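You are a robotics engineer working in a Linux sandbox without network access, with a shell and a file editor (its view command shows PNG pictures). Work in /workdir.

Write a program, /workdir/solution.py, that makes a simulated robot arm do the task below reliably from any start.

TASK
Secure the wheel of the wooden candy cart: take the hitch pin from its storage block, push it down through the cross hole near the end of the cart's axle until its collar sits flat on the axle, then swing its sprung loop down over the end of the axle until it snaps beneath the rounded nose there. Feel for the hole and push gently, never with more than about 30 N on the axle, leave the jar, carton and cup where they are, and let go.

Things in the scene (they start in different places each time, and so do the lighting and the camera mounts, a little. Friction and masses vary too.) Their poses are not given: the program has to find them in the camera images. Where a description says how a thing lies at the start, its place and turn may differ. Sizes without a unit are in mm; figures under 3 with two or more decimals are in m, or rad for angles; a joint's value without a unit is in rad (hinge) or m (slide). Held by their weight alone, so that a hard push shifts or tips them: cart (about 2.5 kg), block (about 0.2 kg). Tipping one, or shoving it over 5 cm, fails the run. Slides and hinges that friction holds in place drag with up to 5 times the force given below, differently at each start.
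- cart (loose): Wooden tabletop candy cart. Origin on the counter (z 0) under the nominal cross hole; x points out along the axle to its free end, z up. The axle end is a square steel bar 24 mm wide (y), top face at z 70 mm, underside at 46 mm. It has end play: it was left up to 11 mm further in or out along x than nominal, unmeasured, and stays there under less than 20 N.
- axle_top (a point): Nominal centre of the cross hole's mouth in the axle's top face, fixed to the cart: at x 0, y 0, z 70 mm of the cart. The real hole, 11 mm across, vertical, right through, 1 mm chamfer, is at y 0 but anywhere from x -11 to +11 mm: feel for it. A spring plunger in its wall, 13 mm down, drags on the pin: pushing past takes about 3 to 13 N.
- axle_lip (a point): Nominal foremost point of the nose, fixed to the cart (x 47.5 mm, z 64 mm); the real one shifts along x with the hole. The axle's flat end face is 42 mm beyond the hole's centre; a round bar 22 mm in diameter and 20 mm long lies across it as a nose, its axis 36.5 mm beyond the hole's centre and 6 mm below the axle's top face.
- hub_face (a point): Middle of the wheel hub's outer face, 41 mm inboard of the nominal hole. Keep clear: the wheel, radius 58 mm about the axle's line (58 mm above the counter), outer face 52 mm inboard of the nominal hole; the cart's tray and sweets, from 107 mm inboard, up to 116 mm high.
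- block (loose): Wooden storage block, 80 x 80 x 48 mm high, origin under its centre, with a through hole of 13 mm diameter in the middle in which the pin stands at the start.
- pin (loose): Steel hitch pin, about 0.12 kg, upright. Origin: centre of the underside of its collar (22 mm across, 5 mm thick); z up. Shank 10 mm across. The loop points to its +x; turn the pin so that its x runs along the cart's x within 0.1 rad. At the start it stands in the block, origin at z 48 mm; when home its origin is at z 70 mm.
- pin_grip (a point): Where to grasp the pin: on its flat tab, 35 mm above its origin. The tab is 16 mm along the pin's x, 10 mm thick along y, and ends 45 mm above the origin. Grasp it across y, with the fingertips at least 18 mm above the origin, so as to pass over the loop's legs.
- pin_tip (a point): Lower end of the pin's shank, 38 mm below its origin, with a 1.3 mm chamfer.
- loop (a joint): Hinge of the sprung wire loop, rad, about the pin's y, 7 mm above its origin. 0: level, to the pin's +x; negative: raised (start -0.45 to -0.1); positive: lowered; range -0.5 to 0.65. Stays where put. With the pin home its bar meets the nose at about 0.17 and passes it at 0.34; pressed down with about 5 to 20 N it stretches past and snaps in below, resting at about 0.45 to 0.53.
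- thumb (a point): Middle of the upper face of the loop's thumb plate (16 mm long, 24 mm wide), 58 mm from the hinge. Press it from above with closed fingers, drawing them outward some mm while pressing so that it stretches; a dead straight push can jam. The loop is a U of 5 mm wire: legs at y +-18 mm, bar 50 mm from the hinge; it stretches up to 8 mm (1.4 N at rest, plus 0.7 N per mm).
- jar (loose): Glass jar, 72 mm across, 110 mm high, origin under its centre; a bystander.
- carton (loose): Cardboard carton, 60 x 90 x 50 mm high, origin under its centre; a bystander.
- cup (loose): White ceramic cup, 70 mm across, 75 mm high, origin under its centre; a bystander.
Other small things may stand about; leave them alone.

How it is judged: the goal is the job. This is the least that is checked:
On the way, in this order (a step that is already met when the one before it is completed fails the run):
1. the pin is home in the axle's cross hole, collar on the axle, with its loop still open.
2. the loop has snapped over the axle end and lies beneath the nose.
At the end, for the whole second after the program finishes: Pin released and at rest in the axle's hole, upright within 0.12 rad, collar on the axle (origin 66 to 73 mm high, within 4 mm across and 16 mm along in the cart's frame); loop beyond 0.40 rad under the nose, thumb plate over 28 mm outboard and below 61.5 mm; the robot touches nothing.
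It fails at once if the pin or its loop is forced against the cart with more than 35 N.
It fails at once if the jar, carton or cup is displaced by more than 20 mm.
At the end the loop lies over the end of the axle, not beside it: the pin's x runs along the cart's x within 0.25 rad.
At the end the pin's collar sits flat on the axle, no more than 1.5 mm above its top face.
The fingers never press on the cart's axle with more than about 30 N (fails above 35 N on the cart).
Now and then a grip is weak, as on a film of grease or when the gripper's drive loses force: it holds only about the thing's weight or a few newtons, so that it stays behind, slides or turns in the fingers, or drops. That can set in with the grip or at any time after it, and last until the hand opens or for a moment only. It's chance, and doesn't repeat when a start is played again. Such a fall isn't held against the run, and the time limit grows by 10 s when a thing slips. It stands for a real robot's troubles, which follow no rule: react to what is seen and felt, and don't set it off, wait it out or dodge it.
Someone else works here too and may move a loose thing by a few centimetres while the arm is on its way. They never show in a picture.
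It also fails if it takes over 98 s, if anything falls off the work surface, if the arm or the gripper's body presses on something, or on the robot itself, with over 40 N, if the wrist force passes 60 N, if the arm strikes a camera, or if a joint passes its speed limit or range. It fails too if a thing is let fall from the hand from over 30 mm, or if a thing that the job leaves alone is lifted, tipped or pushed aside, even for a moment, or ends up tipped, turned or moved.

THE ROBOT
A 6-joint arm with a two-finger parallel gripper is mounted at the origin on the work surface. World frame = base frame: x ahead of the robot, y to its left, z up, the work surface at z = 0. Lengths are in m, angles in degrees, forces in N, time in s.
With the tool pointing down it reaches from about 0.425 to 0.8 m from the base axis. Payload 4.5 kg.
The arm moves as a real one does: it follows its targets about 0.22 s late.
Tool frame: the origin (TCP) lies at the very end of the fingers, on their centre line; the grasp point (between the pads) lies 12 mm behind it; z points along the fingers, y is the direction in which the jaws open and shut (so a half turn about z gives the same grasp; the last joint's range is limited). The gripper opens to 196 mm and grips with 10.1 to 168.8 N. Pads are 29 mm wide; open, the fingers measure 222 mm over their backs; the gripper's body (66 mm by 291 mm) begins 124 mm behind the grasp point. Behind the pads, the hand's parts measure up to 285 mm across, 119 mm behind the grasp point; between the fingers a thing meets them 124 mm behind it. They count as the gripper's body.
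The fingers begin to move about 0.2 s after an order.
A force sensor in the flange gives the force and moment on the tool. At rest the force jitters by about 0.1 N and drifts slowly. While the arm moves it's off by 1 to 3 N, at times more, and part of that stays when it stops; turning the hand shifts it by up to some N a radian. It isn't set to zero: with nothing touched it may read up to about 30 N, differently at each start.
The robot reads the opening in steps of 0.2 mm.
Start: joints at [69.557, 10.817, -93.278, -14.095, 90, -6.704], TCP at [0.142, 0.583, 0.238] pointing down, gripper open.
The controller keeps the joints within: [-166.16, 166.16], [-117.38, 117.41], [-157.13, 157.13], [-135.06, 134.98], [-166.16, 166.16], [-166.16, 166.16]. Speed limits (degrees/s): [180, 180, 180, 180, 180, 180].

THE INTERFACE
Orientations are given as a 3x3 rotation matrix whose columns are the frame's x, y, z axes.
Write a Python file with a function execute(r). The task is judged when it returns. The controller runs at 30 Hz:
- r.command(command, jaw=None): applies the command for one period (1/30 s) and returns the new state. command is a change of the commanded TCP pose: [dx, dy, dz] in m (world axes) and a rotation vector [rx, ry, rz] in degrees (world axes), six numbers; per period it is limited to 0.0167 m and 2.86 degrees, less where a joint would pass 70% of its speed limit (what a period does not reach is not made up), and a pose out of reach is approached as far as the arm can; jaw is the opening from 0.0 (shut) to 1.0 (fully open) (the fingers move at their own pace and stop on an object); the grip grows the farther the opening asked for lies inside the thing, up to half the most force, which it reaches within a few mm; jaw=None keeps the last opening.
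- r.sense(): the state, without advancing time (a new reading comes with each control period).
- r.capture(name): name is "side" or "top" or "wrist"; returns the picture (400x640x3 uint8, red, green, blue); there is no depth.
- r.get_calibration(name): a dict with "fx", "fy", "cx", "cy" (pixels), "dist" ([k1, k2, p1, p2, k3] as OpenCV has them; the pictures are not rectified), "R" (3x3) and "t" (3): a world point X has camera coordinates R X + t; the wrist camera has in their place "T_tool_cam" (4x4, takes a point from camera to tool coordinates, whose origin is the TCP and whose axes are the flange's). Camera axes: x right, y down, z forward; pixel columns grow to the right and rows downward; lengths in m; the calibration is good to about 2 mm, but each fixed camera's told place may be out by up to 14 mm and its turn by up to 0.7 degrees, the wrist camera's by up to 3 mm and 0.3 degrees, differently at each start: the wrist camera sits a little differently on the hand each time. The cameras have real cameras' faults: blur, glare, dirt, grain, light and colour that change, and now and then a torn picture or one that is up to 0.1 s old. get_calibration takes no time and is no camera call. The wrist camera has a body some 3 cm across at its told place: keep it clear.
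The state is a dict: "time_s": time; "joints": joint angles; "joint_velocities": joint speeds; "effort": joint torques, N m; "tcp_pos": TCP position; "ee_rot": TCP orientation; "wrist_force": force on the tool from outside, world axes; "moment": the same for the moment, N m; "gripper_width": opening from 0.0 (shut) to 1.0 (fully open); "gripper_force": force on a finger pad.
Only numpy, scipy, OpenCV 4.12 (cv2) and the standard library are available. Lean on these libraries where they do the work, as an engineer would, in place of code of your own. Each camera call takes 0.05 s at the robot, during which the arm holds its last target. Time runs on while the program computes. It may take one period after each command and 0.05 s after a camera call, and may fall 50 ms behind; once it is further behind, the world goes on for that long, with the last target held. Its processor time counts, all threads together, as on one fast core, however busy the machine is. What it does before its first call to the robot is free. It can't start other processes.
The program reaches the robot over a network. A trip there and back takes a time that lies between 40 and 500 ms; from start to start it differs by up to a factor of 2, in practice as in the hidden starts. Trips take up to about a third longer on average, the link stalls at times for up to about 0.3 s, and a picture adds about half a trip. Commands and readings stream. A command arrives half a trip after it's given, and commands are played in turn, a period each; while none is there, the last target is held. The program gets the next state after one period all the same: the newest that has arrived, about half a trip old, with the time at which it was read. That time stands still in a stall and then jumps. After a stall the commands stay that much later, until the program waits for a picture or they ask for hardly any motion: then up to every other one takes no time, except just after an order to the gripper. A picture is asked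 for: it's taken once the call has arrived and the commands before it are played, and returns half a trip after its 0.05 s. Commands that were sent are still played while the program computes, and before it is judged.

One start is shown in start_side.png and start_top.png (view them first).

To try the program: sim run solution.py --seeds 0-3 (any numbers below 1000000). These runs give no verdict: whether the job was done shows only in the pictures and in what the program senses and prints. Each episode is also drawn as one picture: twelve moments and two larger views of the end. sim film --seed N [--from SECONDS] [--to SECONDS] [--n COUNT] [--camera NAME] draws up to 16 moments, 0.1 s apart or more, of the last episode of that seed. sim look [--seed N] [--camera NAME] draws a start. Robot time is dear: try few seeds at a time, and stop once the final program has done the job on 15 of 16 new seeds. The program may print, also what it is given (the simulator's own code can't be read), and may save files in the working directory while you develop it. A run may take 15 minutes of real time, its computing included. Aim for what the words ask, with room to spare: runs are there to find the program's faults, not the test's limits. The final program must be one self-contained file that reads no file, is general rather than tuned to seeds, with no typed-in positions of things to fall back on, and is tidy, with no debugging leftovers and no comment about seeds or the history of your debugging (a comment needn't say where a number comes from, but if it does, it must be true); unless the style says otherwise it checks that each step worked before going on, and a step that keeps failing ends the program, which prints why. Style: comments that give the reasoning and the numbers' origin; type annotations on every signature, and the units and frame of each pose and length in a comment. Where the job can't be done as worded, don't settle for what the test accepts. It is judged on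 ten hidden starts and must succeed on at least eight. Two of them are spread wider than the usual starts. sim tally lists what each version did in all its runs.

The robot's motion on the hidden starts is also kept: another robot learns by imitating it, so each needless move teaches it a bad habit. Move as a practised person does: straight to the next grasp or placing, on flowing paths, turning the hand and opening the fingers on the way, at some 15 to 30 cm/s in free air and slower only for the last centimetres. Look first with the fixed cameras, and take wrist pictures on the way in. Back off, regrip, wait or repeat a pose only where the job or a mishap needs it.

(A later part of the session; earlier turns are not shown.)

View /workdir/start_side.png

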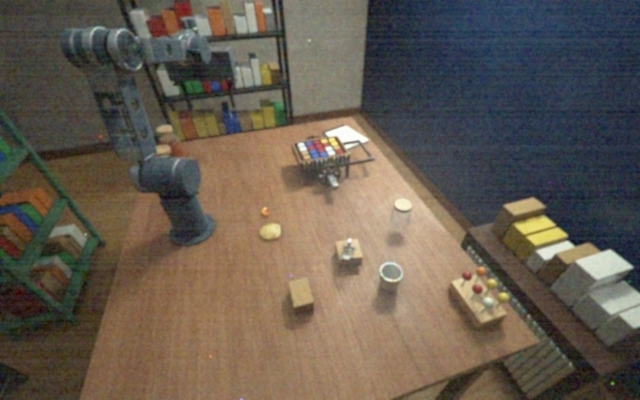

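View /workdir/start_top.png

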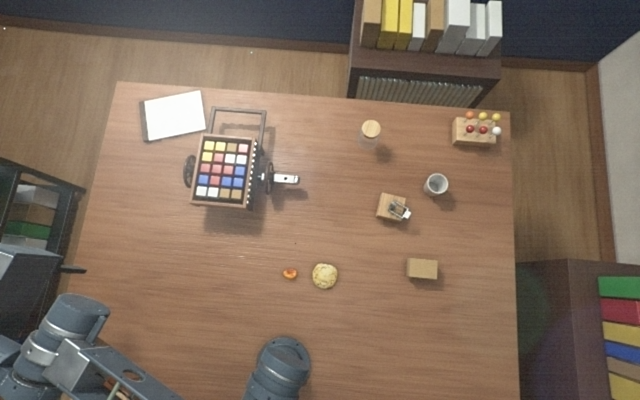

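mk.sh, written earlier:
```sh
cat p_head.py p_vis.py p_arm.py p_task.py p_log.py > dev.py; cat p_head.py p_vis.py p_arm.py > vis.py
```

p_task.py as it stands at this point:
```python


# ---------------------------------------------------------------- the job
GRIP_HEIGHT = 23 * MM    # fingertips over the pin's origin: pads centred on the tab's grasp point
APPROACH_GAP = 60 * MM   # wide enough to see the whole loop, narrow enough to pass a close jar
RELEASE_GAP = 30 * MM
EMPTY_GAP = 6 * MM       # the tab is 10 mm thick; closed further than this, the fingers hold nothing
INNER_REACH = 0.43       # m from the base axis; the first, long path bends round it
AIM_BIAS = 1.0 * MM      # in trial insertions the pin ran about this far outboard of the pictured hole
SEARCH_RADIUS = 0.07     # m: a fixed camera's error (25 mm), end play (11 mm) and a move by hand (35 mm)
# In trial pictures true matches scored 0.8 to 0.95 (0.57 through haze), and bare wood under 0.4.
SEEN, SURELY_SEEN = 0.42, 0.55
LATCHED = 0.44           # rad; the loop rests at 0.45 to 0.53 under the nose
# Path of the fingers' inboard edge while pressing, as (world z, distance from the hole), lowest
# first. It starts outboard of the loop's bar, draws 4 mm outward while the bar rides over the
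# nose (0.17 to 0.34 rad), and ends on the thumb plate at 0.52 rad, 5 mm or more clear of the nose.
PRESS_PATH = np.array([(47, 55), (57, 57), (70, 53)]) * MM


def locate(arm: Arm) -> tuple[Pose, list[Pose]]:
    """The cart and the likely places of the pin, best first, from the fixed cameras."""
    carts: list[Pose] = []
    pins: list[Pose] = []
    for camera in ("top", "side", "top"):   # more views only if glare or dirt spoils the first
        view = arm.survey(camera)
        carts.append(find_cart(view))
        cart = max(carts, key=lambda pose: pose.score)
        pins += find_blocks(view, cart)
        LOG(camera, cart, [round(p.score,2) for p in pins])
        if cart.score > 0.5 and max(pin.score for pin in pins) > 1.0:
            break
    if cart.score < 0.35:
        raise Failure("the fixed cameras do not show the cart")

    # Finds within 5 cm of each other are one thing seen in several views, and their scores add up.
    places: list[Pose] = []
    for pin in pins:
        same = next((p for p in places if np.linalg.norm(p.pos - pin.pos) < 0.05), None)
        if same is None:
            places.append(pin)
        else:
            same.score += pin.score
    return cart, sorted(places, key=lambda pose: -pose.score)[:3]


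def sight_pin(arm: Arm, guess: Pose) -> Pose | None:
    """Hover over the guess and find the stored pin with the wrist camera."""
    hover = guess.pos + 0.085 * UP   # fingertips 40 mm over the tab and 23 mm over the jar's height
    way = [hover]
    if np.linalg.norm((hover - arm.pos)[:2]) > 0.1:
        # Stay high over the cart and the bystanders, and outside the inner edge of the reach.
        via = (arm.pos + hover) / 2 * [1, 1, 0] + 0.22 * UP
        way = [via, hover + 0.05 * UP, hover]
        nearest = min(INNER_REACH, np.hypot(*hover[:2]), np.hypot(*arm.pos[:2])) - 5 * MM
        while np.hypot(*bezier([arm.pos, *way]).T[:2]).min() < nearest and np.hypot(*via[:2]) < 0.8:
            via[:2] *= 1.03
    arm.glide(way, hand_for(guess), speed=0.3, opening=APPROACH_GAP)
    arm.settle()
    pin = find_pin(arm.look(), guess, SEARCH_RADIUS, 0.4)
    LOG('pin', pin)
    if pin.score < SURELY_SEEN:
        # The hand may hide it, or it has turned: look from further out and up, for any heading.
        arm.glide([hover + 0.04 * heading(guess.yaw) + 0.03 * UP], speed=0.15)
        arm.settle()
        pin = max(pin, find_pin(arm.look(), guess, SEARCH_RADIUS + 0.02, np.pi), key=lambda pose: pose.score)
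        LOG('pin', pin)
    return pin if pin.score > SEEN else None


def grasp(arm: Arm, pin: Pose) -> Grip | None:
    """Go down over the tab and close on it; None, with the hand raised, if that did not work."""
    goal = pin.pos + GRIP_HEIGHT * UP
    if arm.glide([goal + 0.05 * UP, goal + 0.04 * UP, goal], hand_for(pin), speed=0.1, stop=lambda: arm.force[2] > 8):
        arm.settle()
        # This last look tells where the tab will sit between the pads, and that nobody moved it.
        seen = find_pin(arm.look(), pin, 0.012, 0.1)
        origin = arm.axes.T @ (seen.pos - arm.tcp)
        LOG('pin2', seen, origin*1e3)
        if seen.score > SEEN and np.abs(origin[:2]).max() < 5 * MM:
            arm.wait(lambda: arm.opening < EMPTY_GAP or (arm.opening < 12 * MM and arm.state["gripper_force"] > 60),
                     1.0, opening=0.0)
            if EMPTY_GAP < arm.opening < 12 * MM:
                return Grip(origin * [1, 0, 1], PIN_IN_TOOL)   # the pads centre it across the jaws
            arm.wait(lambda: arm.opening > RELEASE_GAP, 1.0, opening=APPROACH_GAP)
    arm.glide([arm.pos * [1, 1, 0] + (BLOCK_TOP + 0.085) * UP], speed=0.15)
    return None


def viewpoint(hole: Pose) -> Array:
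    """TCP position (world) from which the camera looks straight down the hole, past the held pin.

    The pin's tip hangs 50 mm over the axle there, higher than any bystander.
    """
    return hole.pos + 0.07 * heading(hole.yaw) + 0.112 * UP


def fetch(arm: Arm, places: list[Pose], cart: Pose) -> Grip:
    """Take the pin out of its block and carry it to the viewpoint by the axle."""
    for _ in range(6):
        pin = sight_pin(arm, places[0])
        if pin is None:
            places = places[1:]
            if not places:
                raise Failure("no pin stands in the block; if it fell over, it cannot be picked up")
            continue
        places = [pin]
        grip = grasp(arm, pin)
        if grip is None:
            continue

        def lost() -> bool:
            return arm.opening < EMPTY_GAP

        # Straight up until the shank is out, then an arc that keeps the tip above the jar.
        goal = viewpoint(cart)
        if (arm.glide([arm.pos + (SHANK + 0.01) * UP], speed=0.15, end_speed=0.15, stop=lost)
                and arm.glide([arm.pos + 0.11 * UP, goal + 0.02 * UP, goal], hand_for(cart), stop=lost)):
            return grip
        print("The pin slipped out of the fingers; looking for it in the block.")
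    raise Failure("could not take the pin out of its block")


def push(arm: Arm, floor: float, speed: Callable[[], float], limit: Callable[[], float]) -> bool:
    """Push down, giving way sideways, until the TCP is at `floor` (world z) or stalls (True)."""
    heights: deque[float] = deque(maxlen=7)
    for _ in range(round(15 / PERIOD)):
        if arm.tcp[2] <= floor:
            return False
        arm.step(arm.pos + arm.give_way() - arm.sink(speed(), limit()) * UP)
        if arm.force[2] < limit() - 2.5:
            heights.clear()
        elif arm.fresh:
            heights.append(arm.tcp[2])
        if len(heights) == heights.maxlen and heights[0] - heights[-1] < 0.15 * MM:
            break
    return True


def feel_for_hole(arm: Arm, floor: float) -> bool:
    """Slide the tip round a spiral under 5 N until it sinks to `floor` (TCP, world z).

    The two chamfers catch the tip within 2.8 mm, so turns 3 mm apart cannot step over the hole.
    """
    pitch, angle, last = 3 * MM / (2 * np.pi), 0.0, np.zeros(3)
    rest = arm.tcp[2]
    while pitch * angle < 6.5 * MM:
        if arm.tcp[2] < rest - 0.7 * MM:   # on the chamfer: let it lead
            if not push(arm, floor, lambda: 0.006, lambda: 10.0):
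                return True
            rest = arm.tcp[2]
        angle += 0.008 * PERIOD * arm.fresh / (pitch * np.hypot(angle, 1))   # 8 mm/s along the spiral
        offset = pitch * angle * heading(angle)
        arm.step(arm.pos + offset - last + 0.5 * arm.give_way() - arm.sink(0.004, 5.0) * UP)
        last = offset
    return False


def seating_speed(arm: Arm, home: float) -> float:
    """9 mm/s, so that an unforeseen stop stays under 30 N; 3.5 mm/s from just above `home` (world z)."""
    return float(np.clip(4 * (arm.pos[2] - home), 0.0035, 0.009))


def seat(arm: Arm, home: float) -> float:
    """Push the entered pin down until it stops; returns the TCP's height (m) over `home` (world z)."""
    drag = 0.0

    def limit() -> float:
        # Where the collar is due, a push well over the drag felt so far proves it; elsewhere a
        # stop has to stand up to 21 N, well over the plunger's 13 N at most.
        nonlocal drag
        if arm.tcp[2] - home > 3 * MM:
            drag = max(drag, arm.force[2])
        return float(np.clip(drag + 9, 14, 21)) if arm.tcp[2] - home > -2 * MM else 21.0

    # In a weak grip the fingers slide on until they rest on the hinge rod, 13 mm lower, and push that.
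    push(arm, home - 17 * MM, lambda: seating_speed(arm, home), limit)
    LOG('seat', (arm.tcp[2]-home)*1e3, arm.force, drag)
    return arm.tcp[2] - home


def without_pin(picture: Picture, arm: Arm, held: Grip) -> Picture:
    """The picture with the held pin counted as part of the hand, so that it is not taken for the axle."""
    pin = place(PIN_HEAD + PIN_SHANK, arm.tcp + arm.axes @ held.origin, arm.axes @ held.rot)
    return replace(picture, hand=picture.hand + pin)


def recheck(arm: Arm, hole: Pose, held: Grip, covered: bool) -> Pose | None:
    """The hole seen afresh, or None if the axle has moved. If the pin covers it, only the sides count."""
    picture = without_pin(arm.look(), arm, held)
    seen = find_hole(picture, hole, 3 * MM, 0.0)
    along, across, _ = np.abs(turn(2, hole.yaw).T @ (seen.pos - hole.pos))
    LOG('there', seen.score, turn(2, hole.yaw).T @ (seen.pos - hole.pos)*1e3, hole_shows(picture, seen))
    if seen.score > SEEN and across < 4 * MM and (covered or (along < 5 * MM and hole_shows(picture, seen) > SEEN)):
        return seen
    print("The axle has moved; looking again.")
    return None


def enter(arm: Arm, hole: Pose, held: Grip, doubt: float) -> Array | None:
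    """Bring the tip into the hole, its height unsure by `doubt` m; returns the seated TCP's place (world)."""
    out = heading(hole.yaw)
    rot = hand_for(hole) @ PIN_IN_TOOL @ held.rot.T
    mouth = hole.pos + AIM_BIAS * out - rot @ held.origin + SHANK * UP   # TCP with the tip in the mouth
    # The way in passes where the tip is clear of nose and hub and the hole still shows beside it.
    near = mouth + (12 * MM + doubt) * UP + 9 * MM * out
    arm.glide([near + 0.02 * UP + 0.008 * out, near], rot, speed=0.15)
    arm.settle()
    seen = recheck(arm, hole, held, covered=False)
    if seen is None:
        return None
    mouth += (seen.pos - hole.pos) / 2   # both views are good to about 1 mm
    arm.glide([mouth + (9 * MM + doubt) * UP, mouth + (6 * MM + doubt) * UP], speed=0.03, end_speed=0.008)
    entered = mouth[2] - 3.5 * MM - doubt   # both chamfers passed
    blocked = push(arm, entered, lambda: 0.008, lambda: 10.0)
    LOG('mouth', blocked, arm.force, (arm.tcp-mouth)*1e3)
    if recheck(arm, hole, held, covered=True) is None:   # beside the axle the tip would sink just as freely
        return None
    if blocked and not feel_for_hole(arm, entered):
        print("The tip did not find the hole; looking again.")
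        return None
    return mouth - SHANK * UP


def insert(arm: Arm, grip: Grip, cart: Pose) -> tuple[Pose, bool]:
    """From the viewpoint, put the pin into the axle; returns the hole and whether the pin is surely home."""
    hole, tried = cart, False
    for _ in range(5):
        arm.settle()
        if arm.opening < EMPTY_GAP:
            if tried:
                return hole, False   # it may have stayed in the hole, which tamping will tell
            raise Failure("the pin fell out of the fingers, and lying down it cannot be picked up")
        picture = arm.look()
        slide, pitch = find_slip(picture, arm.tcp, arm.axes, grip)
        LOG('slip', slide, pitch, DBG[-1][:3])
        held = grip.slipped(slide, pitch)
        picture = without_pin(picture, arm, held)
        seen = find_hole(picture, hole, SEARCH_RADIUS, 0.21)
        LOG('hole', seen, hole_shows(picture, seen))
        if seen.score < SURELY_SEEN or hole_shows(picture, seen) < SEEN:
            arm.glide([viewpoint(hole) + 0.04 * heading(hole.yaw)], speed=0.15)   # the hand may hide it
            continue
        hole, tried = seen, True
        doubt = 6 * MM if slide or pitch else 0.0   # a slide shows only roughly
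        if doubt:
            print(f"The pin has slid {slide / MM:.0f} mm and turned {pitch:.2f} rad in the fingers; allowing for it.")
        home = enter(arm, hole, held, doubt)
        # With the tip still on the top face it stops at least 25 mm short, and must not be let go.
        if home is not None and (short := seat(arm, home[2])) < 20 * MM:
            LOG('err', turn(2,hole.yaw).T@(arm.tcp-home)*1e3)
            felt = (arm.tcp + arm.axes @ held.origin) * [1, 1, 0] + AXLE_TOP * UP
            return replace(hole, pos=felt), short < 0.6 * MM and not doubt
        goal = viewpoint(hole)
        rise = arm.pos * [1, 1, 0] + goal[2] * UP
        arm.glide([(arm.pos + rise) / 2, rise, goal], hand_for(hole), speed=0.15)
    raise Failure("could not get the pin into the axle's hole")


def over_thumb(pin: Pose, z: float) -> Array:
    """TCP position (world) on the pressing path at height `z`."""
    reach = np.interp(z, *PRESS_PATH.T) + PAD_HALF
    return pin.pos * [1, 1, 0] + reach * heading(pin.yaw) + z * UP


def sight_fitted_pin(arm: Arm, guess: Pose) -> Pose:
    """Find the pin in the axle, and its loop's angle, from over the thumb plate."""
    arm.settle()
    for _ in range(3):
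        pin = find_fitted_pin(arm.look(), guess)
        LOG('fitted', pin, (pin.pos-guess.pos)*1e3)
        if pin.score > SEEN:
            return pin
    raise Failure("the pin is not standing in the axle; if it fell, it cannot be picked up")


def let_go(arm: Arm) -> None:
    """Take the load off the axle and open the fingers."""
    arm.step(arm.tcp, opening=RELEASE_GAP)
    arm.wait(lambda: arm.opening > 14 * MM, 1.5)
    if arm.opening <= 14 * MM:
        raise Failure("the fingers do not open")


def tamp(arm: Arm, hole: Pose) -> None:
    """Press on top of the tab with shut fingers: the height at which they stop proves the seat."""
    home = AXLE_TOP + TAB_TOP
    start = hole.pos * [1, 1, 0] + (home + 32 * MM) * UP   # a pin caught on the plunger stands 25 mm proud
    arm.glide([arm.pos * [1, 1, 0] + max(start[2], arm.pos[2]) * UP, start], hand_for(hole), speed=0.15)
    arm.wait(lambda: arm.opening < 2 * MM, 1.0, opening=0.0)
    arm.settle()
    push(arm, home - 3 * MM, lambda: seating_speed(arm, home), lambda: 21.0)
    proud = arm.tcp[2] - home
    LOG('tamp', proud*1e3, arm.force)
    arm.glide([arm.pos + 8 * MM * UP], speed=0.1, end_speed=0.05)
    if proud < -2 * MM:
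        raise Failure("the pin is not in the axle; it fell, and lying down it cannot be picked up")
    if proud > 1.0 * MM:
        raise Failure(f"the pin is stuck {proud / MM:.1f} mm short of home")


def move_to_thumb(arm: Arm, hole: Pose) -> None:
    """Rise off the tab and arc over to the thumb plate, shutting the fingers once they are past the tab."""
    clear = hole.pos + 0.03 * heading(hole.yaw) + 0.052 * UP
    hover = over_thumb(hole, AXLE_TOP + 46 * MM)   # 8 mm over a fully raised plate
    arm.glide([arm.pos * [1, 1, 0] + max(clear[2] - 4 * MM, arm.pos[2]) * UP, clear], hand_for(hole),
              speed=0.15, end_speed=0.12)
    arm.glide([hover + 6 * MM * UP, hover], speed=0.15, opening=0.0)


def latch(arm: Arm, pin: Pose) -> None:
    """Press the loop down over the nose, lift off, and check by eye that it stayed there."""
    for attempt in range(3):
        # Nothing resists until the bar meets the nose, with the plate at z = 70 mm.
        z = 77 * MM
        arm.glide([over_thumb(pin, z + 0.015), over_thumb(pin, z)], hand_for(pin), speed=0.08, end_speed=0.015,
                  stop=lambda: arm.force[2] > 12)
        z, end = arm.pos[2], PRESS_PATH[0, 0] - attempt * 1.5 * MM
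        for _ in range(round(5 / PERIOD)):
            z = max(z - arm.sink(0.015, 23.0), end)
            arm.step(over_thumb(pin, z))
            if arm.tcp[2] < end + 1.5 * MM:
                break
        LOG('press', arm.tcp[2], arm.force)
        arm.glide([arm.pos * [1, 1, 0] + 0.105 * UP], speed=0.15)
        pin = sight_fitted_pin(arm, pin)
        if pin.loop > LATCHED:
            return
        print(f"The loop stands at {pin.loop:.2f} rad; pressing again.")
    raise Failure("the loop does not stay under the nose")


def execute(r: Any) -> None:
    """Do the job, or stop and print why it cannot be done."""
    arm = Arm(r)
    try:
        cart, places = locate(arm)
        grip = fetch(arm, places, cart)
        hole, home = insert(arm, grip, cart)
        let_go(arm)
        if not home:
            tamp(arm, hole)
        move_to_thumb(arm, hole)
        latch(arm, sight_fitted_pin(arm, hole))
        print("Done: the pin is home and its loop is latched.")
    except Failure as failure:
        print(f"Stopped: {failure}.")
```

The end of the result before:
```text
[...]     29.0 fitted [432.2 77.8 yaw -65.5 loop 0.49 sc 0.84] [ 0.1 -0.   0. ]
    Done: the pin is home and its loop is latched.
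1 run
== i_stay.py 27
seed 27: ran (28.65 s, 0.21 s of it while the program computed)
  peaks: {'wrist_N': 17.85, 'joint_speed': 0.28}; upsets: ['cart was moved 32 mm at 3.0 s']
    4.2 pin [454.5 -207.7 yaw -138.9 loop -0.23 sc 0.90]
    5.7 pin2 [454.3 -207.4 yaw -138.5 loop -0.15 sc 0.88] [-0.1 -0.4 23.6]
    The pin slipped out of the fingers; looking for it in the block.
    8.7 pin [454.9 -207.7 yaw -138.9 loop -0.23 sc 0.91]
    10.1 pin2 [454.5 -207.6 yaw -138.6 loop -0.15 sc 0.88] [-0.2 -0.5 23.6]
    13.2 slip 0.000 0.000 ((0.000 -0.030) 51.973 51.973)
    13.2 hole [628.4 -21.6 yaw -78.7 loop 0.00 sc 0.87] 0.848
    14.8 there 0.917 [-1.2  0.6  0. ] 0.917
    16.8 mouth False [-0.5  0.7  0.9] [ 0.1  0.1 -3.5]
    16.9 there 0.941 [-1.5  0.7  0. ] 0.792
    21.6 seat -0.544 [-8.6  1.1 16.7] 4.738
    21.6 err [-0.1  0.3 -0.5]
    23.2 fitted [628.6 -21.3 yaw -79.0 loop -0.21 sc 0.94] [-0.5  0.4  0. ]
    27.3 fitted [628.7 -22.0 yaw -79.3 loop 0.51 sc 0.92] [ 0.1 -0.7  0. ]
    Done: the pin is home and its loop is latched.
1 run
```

```bash
cd /workdir; python3 - <<'E'
s=open('p_task.py').read()
def rep(a,b):
    global s
    assert s.count(a)==1,a
    s=s.replace(a,b)
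rep('''-> tuple[Pose, bool]:
    """From the viewpoint, put the pin into the axle; returns the hole and whether the pin is surely home."""''','''-> tuple[Pose, float]:
    """From the viewpoint, put the pin into the axle.

    Returns the hole, and how far (m) the pin may still stand proud: 0 when the collar was felt
    to stop on the axle.
    """''')
rep("return hole, False   # it may have stayed in the hole, which tamping will tell","return hole, 28 * MM   # it may have stayed in the hole, caught on the plunger")
rep("short < 0.6 * MM and not doubt","0.0 if short < 0.6 * MM and not doubt else max(short, 0.0) + doubt")
rep("def tamp(arm: Arm, hole: Pose) -> None:","def tamp(arm: Arm, hole: Pose, at_most: float) -> None:")
rep('''"""Press on top of the tab with shut fingers: the height at which they stop proves the seat."""''','''"""Press shut fingers on a tab that is `at_most` m too high: where they stop proves the seat."""''')
rep("(home + 32 * MM) * UP   # a pin caught on the plunger stands 25 mm proud","(home + at_most + 6 * MM) * UP")
rep("hole, home = insert","hole, proud = insert"); rep("        if not home:\n            tamp(arm, hole)","        if proud:\n            tamp(arm, hole, proud)")
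rep("def latch(arm: Arm, pin: Pose) -> None:","def latch(arm: Arm, pin: Pose) -> Pose:")
rep("        if pin.loop > LATCHED:\n            return\n","        if pin.loop > LATCHED:\n            return pin\n")
rep("        latch(arm, sight_fitted_pin(arm, hole))\n        print(\"Done: the pin is home and its loop is latched.\")",
"        pin = latch(arm, sight_fitted_pin(arm, hole))\n        print(f\"Done: the pin is home, {wrap(pin.yaw - hole.yaw):+.2f} rad off the axle's line, \"\n              f\"with its loop at {pin.loop:.2f} rad.\")")
rep("    LOG('seat', (arm.tcp[2]-home)*1e3, arm.force, drag)\n    return arm.tcp[2] - home\n","    short = arm.tcp[2] - home\n    print(f\"The push ended at {arm.force[2]:.0f} N with the hand {short / MM:+.1f} mm from its due height.\")\n    return short\n")
open('p_task.py','w').write(s)
E
cat >> mk.sh <<'E'
cat p_head.py p_vis.py p_arm.py p_task.py | grep -vE '^\s*(LOG\(|DBG)' > solution.py
E
sh mk.sh; cat -n solution.py; python3 -m pyflakes solution.py; awk 'length>120{print FILENAME": "FNR}' solution.py
```

```text
     1	"""Secure the candy cart's wheel: fetch the hitch pin, seat it in the axle, snap its loop shut.
     2	
     3	Units are m, rad, N and s unless a name or comment says otherwise. Frames:
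     4	  world  the robot's base; the counter is z = 0.
     5	  tool   origin at the fingertips (TCP), z along the fingers, y across the jaws.
     6	  pin    origin under the collar, z up, x towards the loop.
     7	  axle   origin at the mouth of the real cross hole, z up, x towards the nose.
     8	The hand points down with its x opposite to the pin's x. That puts the wrist camera on the
     9	cart's side, where it sees the hole ahead of the held pin and, later, the loop it presses.
    10	"""
    11	from __future__ import annotations
    12	
    13	from collections import deque
    14	from collections.abc import Callable, Sequence
    15	from dataclasses import dataclass, replace
    16	from itertools import product
    17	from typing import Any
    18	
    19	import cv2
    20	import numpy as np
    21	from scipy.interpolate import BPoly
    22	from scipy.spatial.transform import Rotation
    23	
    24	Array = np.ndarray
    25	MM = 1e-3
    26	UP = np.array([0.0, 0.0, 1.0])
    27	
    28	# Sizes from the task sheet, m.
    29	AXLE_TOP = 70 * MM       # world z of the hole's mouth
    30	BLOCK_TOP = 48 * MM      # world z of the stored pin's origin
    31	SHANK = 38 * MM          # pin origin to tip
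    32	TAB_TOP = 45 * MM        # pin origin to the top of the tab
    33	HINGE = 7 * MM           # pin origin to the loop's hinge
    34	PAD_HALF = 14.5 * MM     # half a finger's width, tool x
    35	JAW_SPAN = 196 * MM      # full opening
    36	
    37	
    38	class Failure(Exception):
    39	    """A step that cannot be completed; the message says why."""
    40	
    41	
    42	def heading(yaw: float) -> Array:
    43	    """Level unit vector at `yaw` from world x."""
    44	    return np.array([np.cos(yaw), np.sin(yaw), 0.0])
    45	
    46	
    47	def wrap(angle: float) -> float:
    48	    """The same angle within +-pi."""
    49	    return (angle + np.pi) % (2 * np.pi) - np.pi
    50	
    51	
    52	def turn(axis: int, angle: float) -> Array:
    53	    """Rotation matrix about coordinate axis 0, 1 or 2."""
    54	    return cv2.Rodrigues(np.eye(3)[axis] * float(angle))[0]
    55	
    56	
    57	# ---------------------------------------------------------------- shapes
    58	# A shape is a list of convex solids, each given by its corner points (n x 3, m).
    59	Shape = list[Array]
    60	
    61	
    62	def box(x: Sequence[float], y: Sequence[float], z: Sequence[float]) -> Array:
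    63	    """Corners (m) of a box whose extents are given in mm."""
    64	    return np.array(list(product(x, y, z)), float) * MM
    65	
    66	
    67	def rod(axis: int, centre: Sequence[float], radius: float, length: float) -> Array:
    68	    """Rim points (m) of a cylinder along a coordinate axis; the arguments are in mm."""
    69	    a = np.linspace(0, 2 * np.pi, 20, endpoint=False)
    70	    ends = [np.column_stack([np.full_like(a, s * length / 2), radius * np.cos(a), radius * np.sin(a)])
    71	            for s in (-1, 1)]
    72	    return (np.roll(np.vstack(ends), axis, axis=1) + centre) * MM
    73	
    74	
    75	def place(shape: Shape, pos: Array, rot: Array) -> Shape:
    76	    """The shape turned by `rot` and moved to `pos`."""
    77	    return [solid @ rot.T + pos for solid in shape]
    78	
    79	
    80	# Pin frame: collar, tab and hinge rod. The rod and the tab's bevelled top are read off wrist pictures.
    81	TAB = np.vstack([box((-8, 8), (-5, 5), (5, 39)), box((-6.6, 6.6), (-4, 4), (45,))])
    82	PIN_HEAD = [rod(2, (0, 0, 2.5), 11, 5), TAB, rod(1, (0, 0, 7), 3, 42)]
    83	PIN_SHANK = [rod(2, (0, 0, -18.35), 5, 36.7), rod(2, (0, 0, -19), 3.7, 38)]
    84	# About the hinge, loop level: two legs, bar and thumb plate.
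    85	LOOP = [rod(0, (25, 18, 0), 2.5, 50), rod(0, (25, -18, 0), 2.5, 50), rod(1, (50, 0, 0), 2.5, 41),
    86	        box((50, 66), (-12, 12), (-1.5, 1.5))]
    87	# Axle frame: the bar from the hub (41 mm inboard when nominal) to its end face, and the nose.
    88	AXLE = [box((-70, 42), (-12, 12), (-24, 0)), rod(1, (36.5, 0, -6), 11, 20)]
    89	HOLE = [rod(2, (0, 0, 0), 6, 0)]
    90	BLOCK_FACE = [box((-40, 40), (-40, 40), (0,))]
    91	
    92	
    93	def pin_shape(loop: float) -> Shape:
    94	    """The pin above its origin (pin frame), with the loop at the given hinge angle."""
    95	    return PIN_HEAD + place(LOOP, HINGE * UP, turn(1, loop))
    96	
    97	
    98	def finger_shape(opening: float) -> Shape:
    99	    """Both fingers (tool frame) at the given opening; their taper is read off wrist pictures."""
   100	    tip = box((-12.4, 12.4), (0.5, 12.5), (0,))
   101	    root = box((-12.4, 12.4), (0.5, 17), (-110,))
   102	    finger = np.vstack([tip, root]) + [0, opening / 2, 0]
   103	    return [finger, finger * [1, -1, 1]]
   104	
   105	
   106	# Tool frame: the gripper's body with the finger rails under it, widened by a few mm.
   107	BODY = [box((-200, 31), (-150, 150), (-136,))]
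   108	
   109	
   110	# ---------------------------------------------------------------- pictures
   111	@dataclass
   112	class Picture:
   113	    """A camera image with its camera's pose in the world."""
   114	    image: Array     # RGB
   115	    lens: dict       # intrinsics as the robot tells them
   116	    rot: Array       # camera axes in the world
   117	    eye: Array       # camera centre, world
   118	    hand: Shape      # world-frame parts of the robot that block the view
   119	
   120	    def pixels(self, points: Array) -> Array:
   121	        """Image positions (..., 2) of world points (..., 3)."""
   122	        p = (points - self.eye) @ self.rot
   123	        x, y = p[..., 0] / p[..., 2], p[..., 1] / p[..., 2]
   124	        k1, k2, p1, p2, k3 = self.lens["dist"]
   125	        rr = x * x + y * y
   126	        gain = 1 + rr * (k1 + rr * (k2 + rr * k3))
   127	        u = x * gain + 2 * p1 * x * y + p2 * (rr + 2 * x * x)
   128	        v = y * gain + 2 * p2 * x * y + p1 * (rr + 2 * y * y)
   129	        return np.stack([self.lens["fx"] * u + self.lens["cx"], self.lens["fy"] * v + self.lens["cy"]], -1)
   130	
   131	
   132	def edges(image: Array, blur: float) -> Array:
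   133	    """Gradient (h, w, 2) of an image smoothed by `blur` cells."""
   134	    smooth = cv2.GaussianBlur(image, (0, 0), blur, borderType=cv2.BORDER_REPLICATE)
   135	    return np.dstack([cv2.Sobel(smooth, cv2.CV_32F, *d, ksize=1, borderType=cv2.BORDER_REPLICATE)
   136	                      for d in ((1, 0), (0, 1))])
   137	
   138	
   139	def level(field: Array, knee: float) -> Array:
   140	    """Gradients with those above `knee` brought to about 1, so that glare outvotes nothing."""
   141	    return field / np.sqrt((field ** 2).sum(-1, keepdims=True) + np.float32(knee ** 2))
   142	
   143	
   144	class Plan:
   145	    """A picture redrawn on a level grid through `centre` (world), `cell` m to a pixel.
   146	
   147	    The grid reaches `half` m each way, along and across `yaw`. Cells within `margin` cells of
   148	    the robot's hand count as unseen.
   149	    """
   150	
   151	    def __init__(self, picture: Picture, centre: Array, yaw: float, half: Sequence[float], cell: float,
   152	                 margin: int = 3) -> None:
   153	        self.eye, self.centre, self.cell = picture.eye, centre, cell
   154	        self.axes = turn(2, yaw)[:, :2]
   155	        self.mid = np.round(np.array(half) / cell).astype(int)
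   156	        cols, rows = np.meshgrid(*(np.arange(2 * n + 1) for n in self.mid))
   157	        self.points = centre + ((np.dstack([cols, rows]) - self.mid) * cell) @ self.axes.T
   158	        uv = picture.pixels(self.points).astype(np.float32)
   159	        rgb = cv2.remap(picture.image, uv, None, cv2.INTER_LINEAR, borderMode=cv2.BORDER_REPLICATE)
   160	        # Log colours turn light and white balance into offsets; the 12 damps grain in the dark.
   161	        red, green, blue = cv2.split(np.log(rgb.astype(np.float32) + 12))
   162	        self.light = (red + green + blue) / 3
   163	        self.steel = blue - red      # high on grey metal, low on wood, lit or shaded
   164	        self.green = green - (red + blue) / 2
   165	        inside = ((uv >= 0) & (uv < picture.image.shape[1::-1])).all(-1)
   166	        hidden = cv2.dilate(self.draw(picture.hand), None, iterations=margin) > 0
   167	        self.seen = (inside & ~hidden).astype(np.float32)[..., None]
   168	
   169	    def draw(self, shape: Shape, mid: Sequence[int] | None = None) -> Array:
   170	        """Silhouette (0 to 1) of a world-frame shape, on the grid or its middle 2 mid + 1 cells."""
   171	        mid = self.mid if mid is None else np.array(mid)
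   172	        fine = 5  # drawn finer and averaged, so that edges move smoothly
   173	        canvas = np.zeros(fine * (2 * mid[::-1] + 1), np.uint8)
   174	        for solid in shape:
   175	            ray = solid - self.eye
   176	            flat = self.eye + ray * ((self.centre[2] - self.eye[2]) / ray[:, 2:])
   177	            cells = ((flat - self.centre) @ self.axes / self.cell + mid) * fine + (fine - 1) / 2
   178	            cv2.fillConvexPoly(canvas, cv2.convexHull(np.round(cells * 16).astype(np.int32)), 255, shift=4)
   179	        return cv2.resize(canvas, tuple(2 * mid + 1), interpolation=cv2.INTER_AREA).astype(np.float32) / 255
   180	
   181	
   182	def agreement(field: Array, outline: Array) -> Array:
   183	    """For every placing of a template, the mean of `field` across its outline (-1 to 1)."""
   184	    pad_y, pad_x = (n // 2 for n in outline.shape[:2])
   185	    padded = cv2.copyMakeBorder(field, pad_y, pad_y, pad_x, pad_x, cv2.BORDER_CONSTANT)
   186	    # Channel by channel, because OpenCV's one-channel correlation is many times faster.
   187	    total = sum(cv2.matchTemplate(a, b, cv2.TM_CCORR) for a, b in zip(cv2.split(padded), cv2.split(outline)))
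   188	    return total / np.linalg.norm(outline, axis=-1).sum()
   189	
   190	
   191	@dataclass
   192	class Pose:
   193	    """Where an upright thing stands, and how well its model matched the picture."""
   194	    pos: Array           # origin, world
   195	    yaw: float           # of its x axis, world
   196	    score: float = 0.0
   197	    loop: float = 0.0    # hinge angle, for the pin only
   198	
   199	
   200	def standing_pin(pose: Pose) -> Shape:
   201	    """What shows of a pin that stands in a hole, world frame."""
   202	    return place(pin_shape(pose.loop), pose.pos, turn(2, pose.yaw))
   203	
   204	
   205	def search(plan: Plan, render: Callable[[Pose], Array], yaws: Sequence[float], loops: Sequence[float],
   206	           radius: float) -> Pose:
   207	    """The pose within `radius` of the plan's centre whose silhouette best outlines the steel."""
   208	    field = level(edges(plan.steel, 0.8), 0.1) * plan.seen
   209	    too_far = np.linalg.norm(plan.points - plan.centre, axis=-1) > radius
   210	    best = Pose(plan.centre, 0.0, -1.0)
   211	    for yaw, loop in product(yaws, loops):
   212	        scores = agreement(field, edges(render(Pose(plan.centre, yaw, loop=loop)), 0.8))
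   213	        scores[too_far] = -1
   214	        _, score, _, (col, row) = cv2.minMaxLoc(scores)
   215	        if score > best.score:
   216	            best = Pose(plan.points[row, col], yaw, score, loop)
   217	    return best
   218	
   219	
   220	def match(observed: Array, outline: Array) -> float:
   221	    """The share (-1 to 1) of a model's outline that the observed edges bear out."""
   222	    return float((level(observed, 0.05) * outline).sum() / (np.linalg.norm(outline, axis=-1).sum() + 1e-6))
   223	
   224	
   225	def refine(plan: Plan, render: Callable[[Array], Array], start: Sequence[float],
   226	           steps: Sequence[float]) -> tuple[Array, float]:
   227	    """Parameters near `start` whose silhouette best explains the steel's edges, and the match.
   228	
   229	    `steps` holds the change of each parameter that moves the outline by about half a cell.
   230	    """
   231	    observed = edges(plan.steel, 0.8) * plan.seen
   232	
   233	    def outline(x: Array) -> Array:
   234	        return edges(render(start + x * steps), 1.0) * plan.seen
   235	
   236	    # Gauss-Newton with differences a whole step wide, because a drawing changes in small jumps.
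   237	    x, unit = np.zeros(len(steps)), np.eye(len(steps))
   238	    for _ in range(5):
   239	        model = outline(x).ravel()
   240	        contrast = max(observed.ravel() @ model / (model @ model + 1e-6), 0.02)
   241	        slope = np.array([(outline(x + d) - outline(x - d)).ravel() / 2 for d in unit])
   242	        # The slight pull towards the start settles parameters that the picture leaves open.
   243	        change = np.linalg.solve(slope @ slope.T + 0.002 * unit,
   244	                                 slope @ (observed.ravel() / contrast - model) - 0.002 * x)
   245	        x += np.clip(change, -2, 2)
   246	        if np.abs(change).max() < 0.2:
   247	            break
   248	    return start + x * steps, match(observed, outline(x))
   249	
   250	
   251	def refine_pose(plan: Plan, render: Callable[[Pose], Array], rough: Pose) -> Pose:
   252	    """The rough pose, fitted in x, y, yaw and loop angle to a fraction of a cell."""
   253	    def pose(p: Array) -> Pose:
   254	        return Pose(np.array([p[0], p[1], rough.pos[2]]), p[2], loop=p[3])
   255	
   256	    best, score = refine(plan, lambda p: render(pose(p)), (*rough.pos[:2], rough.yaw, rough.loop),
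   257	                         (plan.cell / 2, plan.cell / 2, 0.015, 0.03))
   258	    return replace(pose(best), score=score)
   259	
   260	
   261	# ---------------------------------------------------------------- fixed cameras
   262	# The tray's sweets as the top camera shows them: rows along the cart's y, columns along its x.
   263	SWEETS = ("wwtt", "brbb", "rrrb", "yrww", "yytr")
   264	SWEET_RGB = {"w": (235, 235, 235), "t": (170, 135, 90), "b": (75, 100, 195), "r": (190, 70, 70),
   265	             "y": (235, 215, 80)}
   266	SWEET_PITCH = 38.5 * MM
   267	SWEETS_CENTRE = np.array([-205 * MM, 0.0, 110 * MM])   # cart frame, measured in top pictures
   268	# Both searches cover the arm's reach in front of the robot (world, m).
   269	SEARCH_CENTRE, SEARCH_HALF = np.array([0.5, 0.0, 0.0]), (0.38, 0.72)
   270	
   271	
   272	def find_cart(view: Picture) -> Pose:
   273	    """The nominal hole and the axle's heading, from the pattern of sweets on the tray."""
   274	    plan = Plan(view, SEARCH_CENTRE + SWEETS_CENTRE[2] * UP, 0.0, SEARCH_HALF, 10 * MM)
   275	    colour = np.dstack([plan.steel, 2 * plan.green])
   276	    colour = level(colour - np.median(colour, axis=(0, 1)), 0.3)
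   277	    red, green, blue = np.log(np.array([[SWEET_RGB[c] for c in row] for row in SWEETS], np.float32) + 12).T
   278	    pattern = np.dstack([(blue - red).T, (2 * green - red - blue).T])
< truncated lines 279-614 >
...in: Pose) -> Grip | None:
   615	    """Go down over the tab and close on it; None, with the hand raised, if that did not work."""
   616	    goal = pin.pos + GRIP_HEIGHT * UP
   617	    if arm.glide([goal + 0.05 * UP, goal + 0.04 * UP, goal], hand_for(pin), speed=0.1, stop=lambda: arm.force[2] > 8):
   618	        arm.settle()
   619	        # This last look tells where the tab will sit between the pads, and that nobody moved it.
   620	        seen = find_pin(arm.look(), pin, 0.012, 0.1)
   621	        origin = arm.axes.T @ (seen.pos - arm.tcp)
   622	        if seen.score > SEEN and np.abs(origin[:2]).max() < 5 * MM:
   623	            arm.wait(lambda: arm.opening < EMPTY_GAP or (arm.opening < 12 * MM and arm.state["gripper_force"] > 60),
   624	                     1.0, opening=0.0)
   625	            if EMPTY_GAP < arm.opening < 12 * MM:
   626	                return Grip(origin * [1, 0, 1], PIN_IN_TOOL)   # the pads centre it across the jaws
   627	            arm.wait(lambda: arm.opening > RELEASE_GAP, 1.0, opening=APPROACH_GAP)
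   628	    arm.glide([arm.pos * [1, 1, 0] + (BLOCK_TOP + 0.085) * UP], speed=0.15)
   629	    return None
   630	
   631	
   632	def viewpoint(hole: Pose) -> Array:
   633	    """TCP position (world) from which the camera looks straight down the hole, past the held pin.
   634	
   635	    The pin's tip hangs 50 mm over the axle there, higher than any bystander.
   636	    """
   637	    return hole.pos + 0.07 * heading(hole.yaw) + 0.112 * UP
   638	
   639	
   640	def fetch(arm: Arm, places: list[Pose], cart: Pose) -> Grip:
   641	    """Take the pin out of its block and carry it to the viewpoint by the axle."""
   642	    for _ in range(6):
   643	        pin = sight_pin(arm, places[0])
   644	        if pin is None:
   645	            places = places[1:]
   646	            if not places:
   647	                raise Failure("no pin stands in the block; if it fell over, it cannot be picked up")
   648	            continue
   649	        places = [pin]
   650	        grip = grasp(arm, pin)
   651	        if grip is None:
   652	            continue
   653	
   654	        def lost() -> bool:
   655	            return arm.opening < EMPTY_GAP
   656	
   657	        # Straight up until the shank is out, then an arc that keeps the tip above the jar.
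   658	        goal = viewpoint(cart)
   659	        if (arm.glide([arm.pos + (SHANK + 0.01) * UP], speed=0.15, end_speed=0.15, stop=lost)
   660	                and arm.glide([arm.pos + 0.11 * UP, goal + 0.02 * UP, goal], hand_for(cart), stop=lost)):
   661	            return grip
   662	        print("The pin slipped out of the fingers; looking for it in the block.")
   663	    raise Failure("could not take the pin out of its block")
   664	
   665	
   666	def push(arm: Arm, floor: float, speed: Callable[[], float], limit: Callable[[], float]) -> bool:
   667	    """Push down, giving way sideways, until the TCP is at `floor` (world z) or stalls (True)."""
   668	    heights: deque[float] = deque(maxlen=7)
   669	    for _ in range(round(15 / PERIOD)):
   670	        if arm.tcp[2] <= floor:
   671	            return False
   672	        arm.step(arm.pos + arm.give_way() - arm.sink(speed(), limit()) * UP)
   673	        if arm.force[2] < limit() - 2.5:
   674	            heights.clear()
   675	        elif arm.fresh:
   676	            heights.append(arm.tcp[2])
   677	        if len(heights) == heights.maxlen and heights[0] - heights[-1] < 0.15 * MM:
   678	            break
   679	    return True
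   680	
   681	
   682	def feel_for_hole(arm: Arm, floor: float) -> bool:
   683	    """Slide the tip round a spiral under 5 N until it sinks to `floor` (TCP, world z).
   684	
   685	    The two chamfers catch the tip within 2.8 mm, so turns 3 mm apart cannot step over the hole.
   686	    """
   687	    pitch, angle, last = 3 * MM / (2 * np.pi), 0.0, np.zeros(3)
   688	    rest = arm.tcp[2]
   689	    while pitch * angle < 6.5 * MM:
   690	        if arm.tcp[2] < rest - 0.7 * MM:   # on the chamfer: let it lead
   691	            if not push(arm, floor, lambda: 0.006, lambda: 10.0):
   692	                return True
   693	            rest = arm.tcp[2]
   694	        angle += 0.008 * PERIOD * arm.fresh / (pitch * np.hypot(angle, 1))   # 8 mm/s along the spiral
   695	        offset = pitch * angle * heading(angle)
   696	        arm.step(arm.pos + offset - last + 0.5 * arm.give_way() - arm.sink(0.004, 5.0) * UP)
   697	        last = offset
   698	    return False
   699	
   700	
   701	def seating_speed(arm: Arm, home: float) -> float:
   702	    """9 mm/s, so that an unforeseen stop stays under 30 N; 3.5 mm/s from just above `home` (world z)."""
   703	    return float(np.clip(4 * (arm.pos[2] - home), 0.0035, 0.009))
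   704	
   705	
   706	def seat(arm: Arm, home: float) -> float:
   707	    """Push the entered pin down until it stops; returns the TCP's height (m) over `home` (world z)."""
   708	    drag = 0.0
   709	
   710	    def limit() -> float:
   711	        # Where the collar is due, a push well over the drag felt so far proves it; elsewhere a
   712	        # stop has to stand up to 21 N, well over the plunger's 13 N at most.
   713	        nonlocal drag
   714	        if arm.tcp[2] - home > 3 * MM:
   715	            drag = max(drag, arm.force[2])
   716	        return float(np.clip(drag + 9, 14, 21)) if arm.tcp[2] - home > -2 * MM else 21.0
   717	
   718	    # In a weak grip the fingers slide on until they rest on the hinge rod, 13 mm lower, and push that.
   719	    push(arm, home - 17 * MM, lambda: seating_speed(arm, home), limit)
   720	    short = arm.tcp[2] - home
   721	    print(f"The push ended at {arm.force[2]:.0f} N with the hand {short / MM:+.1f} mm from its due height.")
   722	    return short
   723	
   724	
   725	def without_pin(picture: Picture, arm: Arm, held: Grip) -> Picture:
   726	    """The picture with the held pin counted as part of the hand, so that it is not taken for the axle."""
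   727	    pin = place(PIN_HEAD + PIN_SHANK, arm.tcp + arm.axes @ held.origin, arm.axes @ held.rot)
   728	    return replace(picture, hand=picture.hand + pin)
   729	
   730	
   731	def recheck(arm: Arm, hole: Pose, held: Grip, covered: bool) -> Pose | None:
   732	    """The hole seen afresh, or None if the axle has moved. If the pin covers it, only the sides count."""
   733	    picture = without_pin(arm.look(), arm, held)
   734	    seen = find_hole(picture, hole, 3 * MM, 0.0)
   735	    along, across, _ = np.abs(turn(2, hole.yaw).T @ (seen.pos - hole.pos))
   736	    if seen.score > SEEN and across < 4 * MM and (covered or (along < 5 * MM and hole_shows(picture, seen) > SEEN)):
   737	        return seen
   738	    print("The axle has moved; looking again.")
   739	    return None
   740	
   741	
   742	def enter(arm: Arm, hole: Pose, held: Grip, doubt: float) -> Array | None:
   743	    """Bring the tip into the hole, its height unsure by `doubt` m; returns the seated TCP's place (world)."""
   744	    out = heading(hole.yaw)
   745	    rot = hand_for(hole) @ PIN_IN_TOOL @ held.rot.T
   746	    mouth = hole.pos + AIM_BIAS * out - rot @ held.origin + SHANK * UP   # TCP with the tip in the mouth
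   747	    # The way in passes where the tip is clear of nose and hub and the hole still shows beside it.
   748	    near = mouth + (12 * MM + doubt) * UP + 9 * MM * out
   749	    arm.glide([near + 0.02 * UP + 0.008 * out, near], rot, speed=0.15)
   750	    arm.settle()
   751	    seen = recheck(arm, hole, held, covered=False)
   752	    if seen is None:
   753	        return None
   754	    mouth += (seen.pos - hole.pos) / 2   # both views are good to about 1 mm
   755	    arm.glide([mouth + (9 * MM + doubt) * UP, mouth + (6 * MM + doubt) * UP], speed=0.03, end_speed=0.008)
   756	    entered = mouth[2] - 3.5 * MM - doubt   # both chamfers passed
   757	    blocked = push(arm, entered, lambda: 0.008, lambda: 10.0)
   758	    if recheck(arm, hole, held, covered=True) is None:   # beside the axle the tip would sink just as freely
   759	        return None
   760	    if blocked and not feel_for_hole(arm, entered):
   761	        print("The tip did not find the hole; looking again.")
   762	        return None
   763	    return mouth - SHANK * UP
   764	
   765	
   766	def insert(arm: Arm, grip: Grip, cart: Pose) -> tuple[Pose, float]:
   767	    """From the viewpoint, put the pin into the axle.
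   768	
   769	    Returns the hole, and how far (m) the pin may still stand proud: 0 when the collar was felt
   770	    to stop on the axle.
   771	    """
   772	    hole, tried = cart, False
   773	    for _ in range(5):
   774	        arm.settle()
   775	        if arm.opening < EMPTY_GAP:
   776	            if tried:
   777	                return hole, 28 * MM   # it may have stayed in the hole, caught on the plunger
   778	            raise Failure("the pin fell out of the fingers, and lying down it cannot be picked up")
   779	        picture = arm.look()
   780	        slide, pitch = find_slip(picture, arm.tcp, arm.axes, grip)
   781	        held = grip.slipped(slide, pitch)
   782	        picture = without_pin(picture, arm, held)
   783	        seen = find_hole(picture, hole, SEARCH_RADIUS, 0.21)
   784	        if seen.score < SURELY_SEEN or hole_shows(picture, seen) < SEEN:
   785	            arm.glide([viewpoint(hole) + 0.04 * heading(hole.yaw)], speed=0.15)   # the hand may hide it
   786	            continue
   787	        hole, tried = seen, True
   788	        doubt = 6 * MM if slide or pitch else 0.0   # a slide shows only roughly
   789	        if doubt:
   790	            print(f"The pin has slid {slide / MM:.0f} mm and turned {pitch:.2f} rad in the fingers; allowing for it.")
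   791	        home = enter(arm, hole, held, doubt)
   792	        # With the tip still on the top face it stops at least 25 mm short, and must not be let go.
   793	        if home is not None and (short := seat(arm, home[2])) < 20 * MM:
   794	            felt = (arm.tcp + arm.axes @ held.origin) * [1, 1, 0] + AXLE_TOP * UP
   795	            return replace(hole, pos=felt), 0.0 if short < 0.6 * MM and not doubt else max(short, 0.0) + doubt
   796	        goal = viewpoint(hole)
   797	        rise = arm.pos * [1, 1, 0] + goal[2] * UP
   798	        arm.glide([(arm.pos + rise) / 2, rise, goal], hand_for(hole), speed=0.15)
   799	    raise Failure("could not get the pin into the axle's hole")
   800	
   801	
   802	def over_thumb(pin: Pose, z: float) -> Array:
   803	    """TCP position (world) on the pressing path at height `z`."""
   804	    reach = np.interp(z, *PRESS_PATH.T) + PAD_HALF
   805	    return pin.pos * [1, 1, 0] + reach * heading(pin.yaw) + z * UP
   806	
   807	
   808	def sight_fitted_pin(arm: Arm, guess: Pose) -> Pose:
   809	    """Find the pin in the axle, and its loop's angle, from over the thumb plate."""
   810	    arm.settle()
   811	    for _ in range(3):
   812	        pin = find_fitted_pin(arm.look(), guess)
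   813	        if pin.score > SEEN:
   814	            return pin
   815	    raise Failure("the pin is not standing in the axle; if it fell, it cannot be picked up")
   816	
   817	
   818	def let_go(arm: Arm) -> None:
   819	    """Take the load off the axle and open the fingers."""
   820	    arm.step(arm.tcp, opening=RELEASE_GAP)
   821	    arm.wait(lambda: arm.opening > 14 * MM, 1.5)
   822	    if arm.opening <= 14 * MM:
   823	        raise Failure("the fingers do not open")
   824	
   825	
   826	def tamp(arm: Arm, hole: Pose, at_most: float) -> None:
   827	    """Press shut fingers on a tab that is `at_most` m too high: where they stop proves the seat."""
   828	    home = AXLE_TOP + TAB_TOP
   829	    start = hole.pos * [1, 1, 0] + (home + at_most + 6 * MM) * UP
   830	    arm.glide([arm.pos * [1, 1, 0] + max(start[2], arm.pos[2]) * UP, start], hand_for(hole), speed=0.15)
   831	    arm.wait(lambda: arm.opening < 2 * MM, 1.0, opening=0.0)
   832	    arm.settle()
   833	    push(arm, home - 3 * MM, lambda: seating_speed(arm, home), lambda: 21.0)
   834	    proud = arm.tcp[2] - home
   835	    arm.glide([arm.pos + 8 * MM * UP], speed=0.1, end_speed=0.05)
   836	    if proud < -2 * MM:
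   837	        raise Failure("the pin is not in the axle; it fell, and lying down it cannot be picked up")
   838	    if proud > 1.0 * MM:
   839	        raise Failure(f"the pin is stuck {proud / MM:.1f} mm short of home")
   840	
   841	
   842	def move_to_thumb(arm: Arm, hole: Pose) -> None:
   843	    """Rise off the tab and arc over to the thumb plate, shutting the fingers once they are past the tab."""
   844	    clear = hole.pos + 0.03 * heading(hole.yaw) + 0.052 * UP
   845	    hover = over_thumb(hole, AXLE_TOP + 46 * MM)   # 8 mm over a fully raised plate
   846	    arm.glide([arm.pos * [1, 1, 0] + max(clear[2] - 4 * MM, arm.pos[2]) * UP, clear], hand_for(hole),
   847	              speed=0.15, end_speed=0.12)
   848	    arm.glide([hover + 6 * MM * UP, hover], speed=0.15, opening=0.0)
   849	
   850	
   851	def latch(arm: Arm, pin: Pose) -> Pose:
   852	    """Press the loop down over the nose, lift off, and check by eye that it stayed there."""
   853	    for attempt in range(3):
   854	        # Nothing resists until the bar meets the nose, with the plate at z = 70 mm.
   855	        z = 77 * MM
   856	        arm.glide([over_thumb(pin, z + 0.015), over_thumb(pin, z)], hand_for(pin), speed=0.08, end_speed=0.015,
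   857	                  stop=lambda: arm.force[2] > 12)
   858	        z, end = arm.pos[2], PRESS_PATH[0, 0] - attempt * 1.5 * MM
   859	        for _ in range(round(5 / PERIOD)):
   860	            z = max(z - arm.sink(0.015, 23.0), end)
   861	            arm.step(over_thumb(pin, z))
   862	            if arm.tcp[2] < end + 1.5 * MM:
   863	                break
   864	        arm.glide([arm.pos * [1, 1, 0] + 0.105 * UP], speed=0.15)
   865	        pin = sight_fitted_pin(arm, pin)
   866	        if pin.loop > LATCHED:
   867	            return pin
   868	        print(f"The loop stands at {pin.loop:.2f} rad; pressing again.")
   869	    raise Failure("the loop does not stay under the nose")
   870	
   871	
   872	def execute(r: Any) -> None:
   873	    """Do the job, or stop and print why it cannot be done."""
   874	    arm = Arm(r)
   875	    try:
   876	        cart, places = locate(arm)
   877	        grip = fetch(arm, places, cart)
   878	        hole, proud = insert(arm, grip, cart)
   879	        let_go(arm)
   880	        if proud:
   881	            tamp(arm, hole, proud)
   882	        move_to_thumb(arm, hole)
   883	        pin = latch(arm, sight_fitted_pin(arm, hole))
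   884	        print(f"Done: the pin is home, {wrap(pin.yaw - hole.yaw):+.2f} rad off the axle's line, "
   885	              f"with its loop at {pin.loop:.2f} rad.")
   886	    except Failure as failure:
   887	        print(f"Stopped: {failure}.")
solution.py: 399
```

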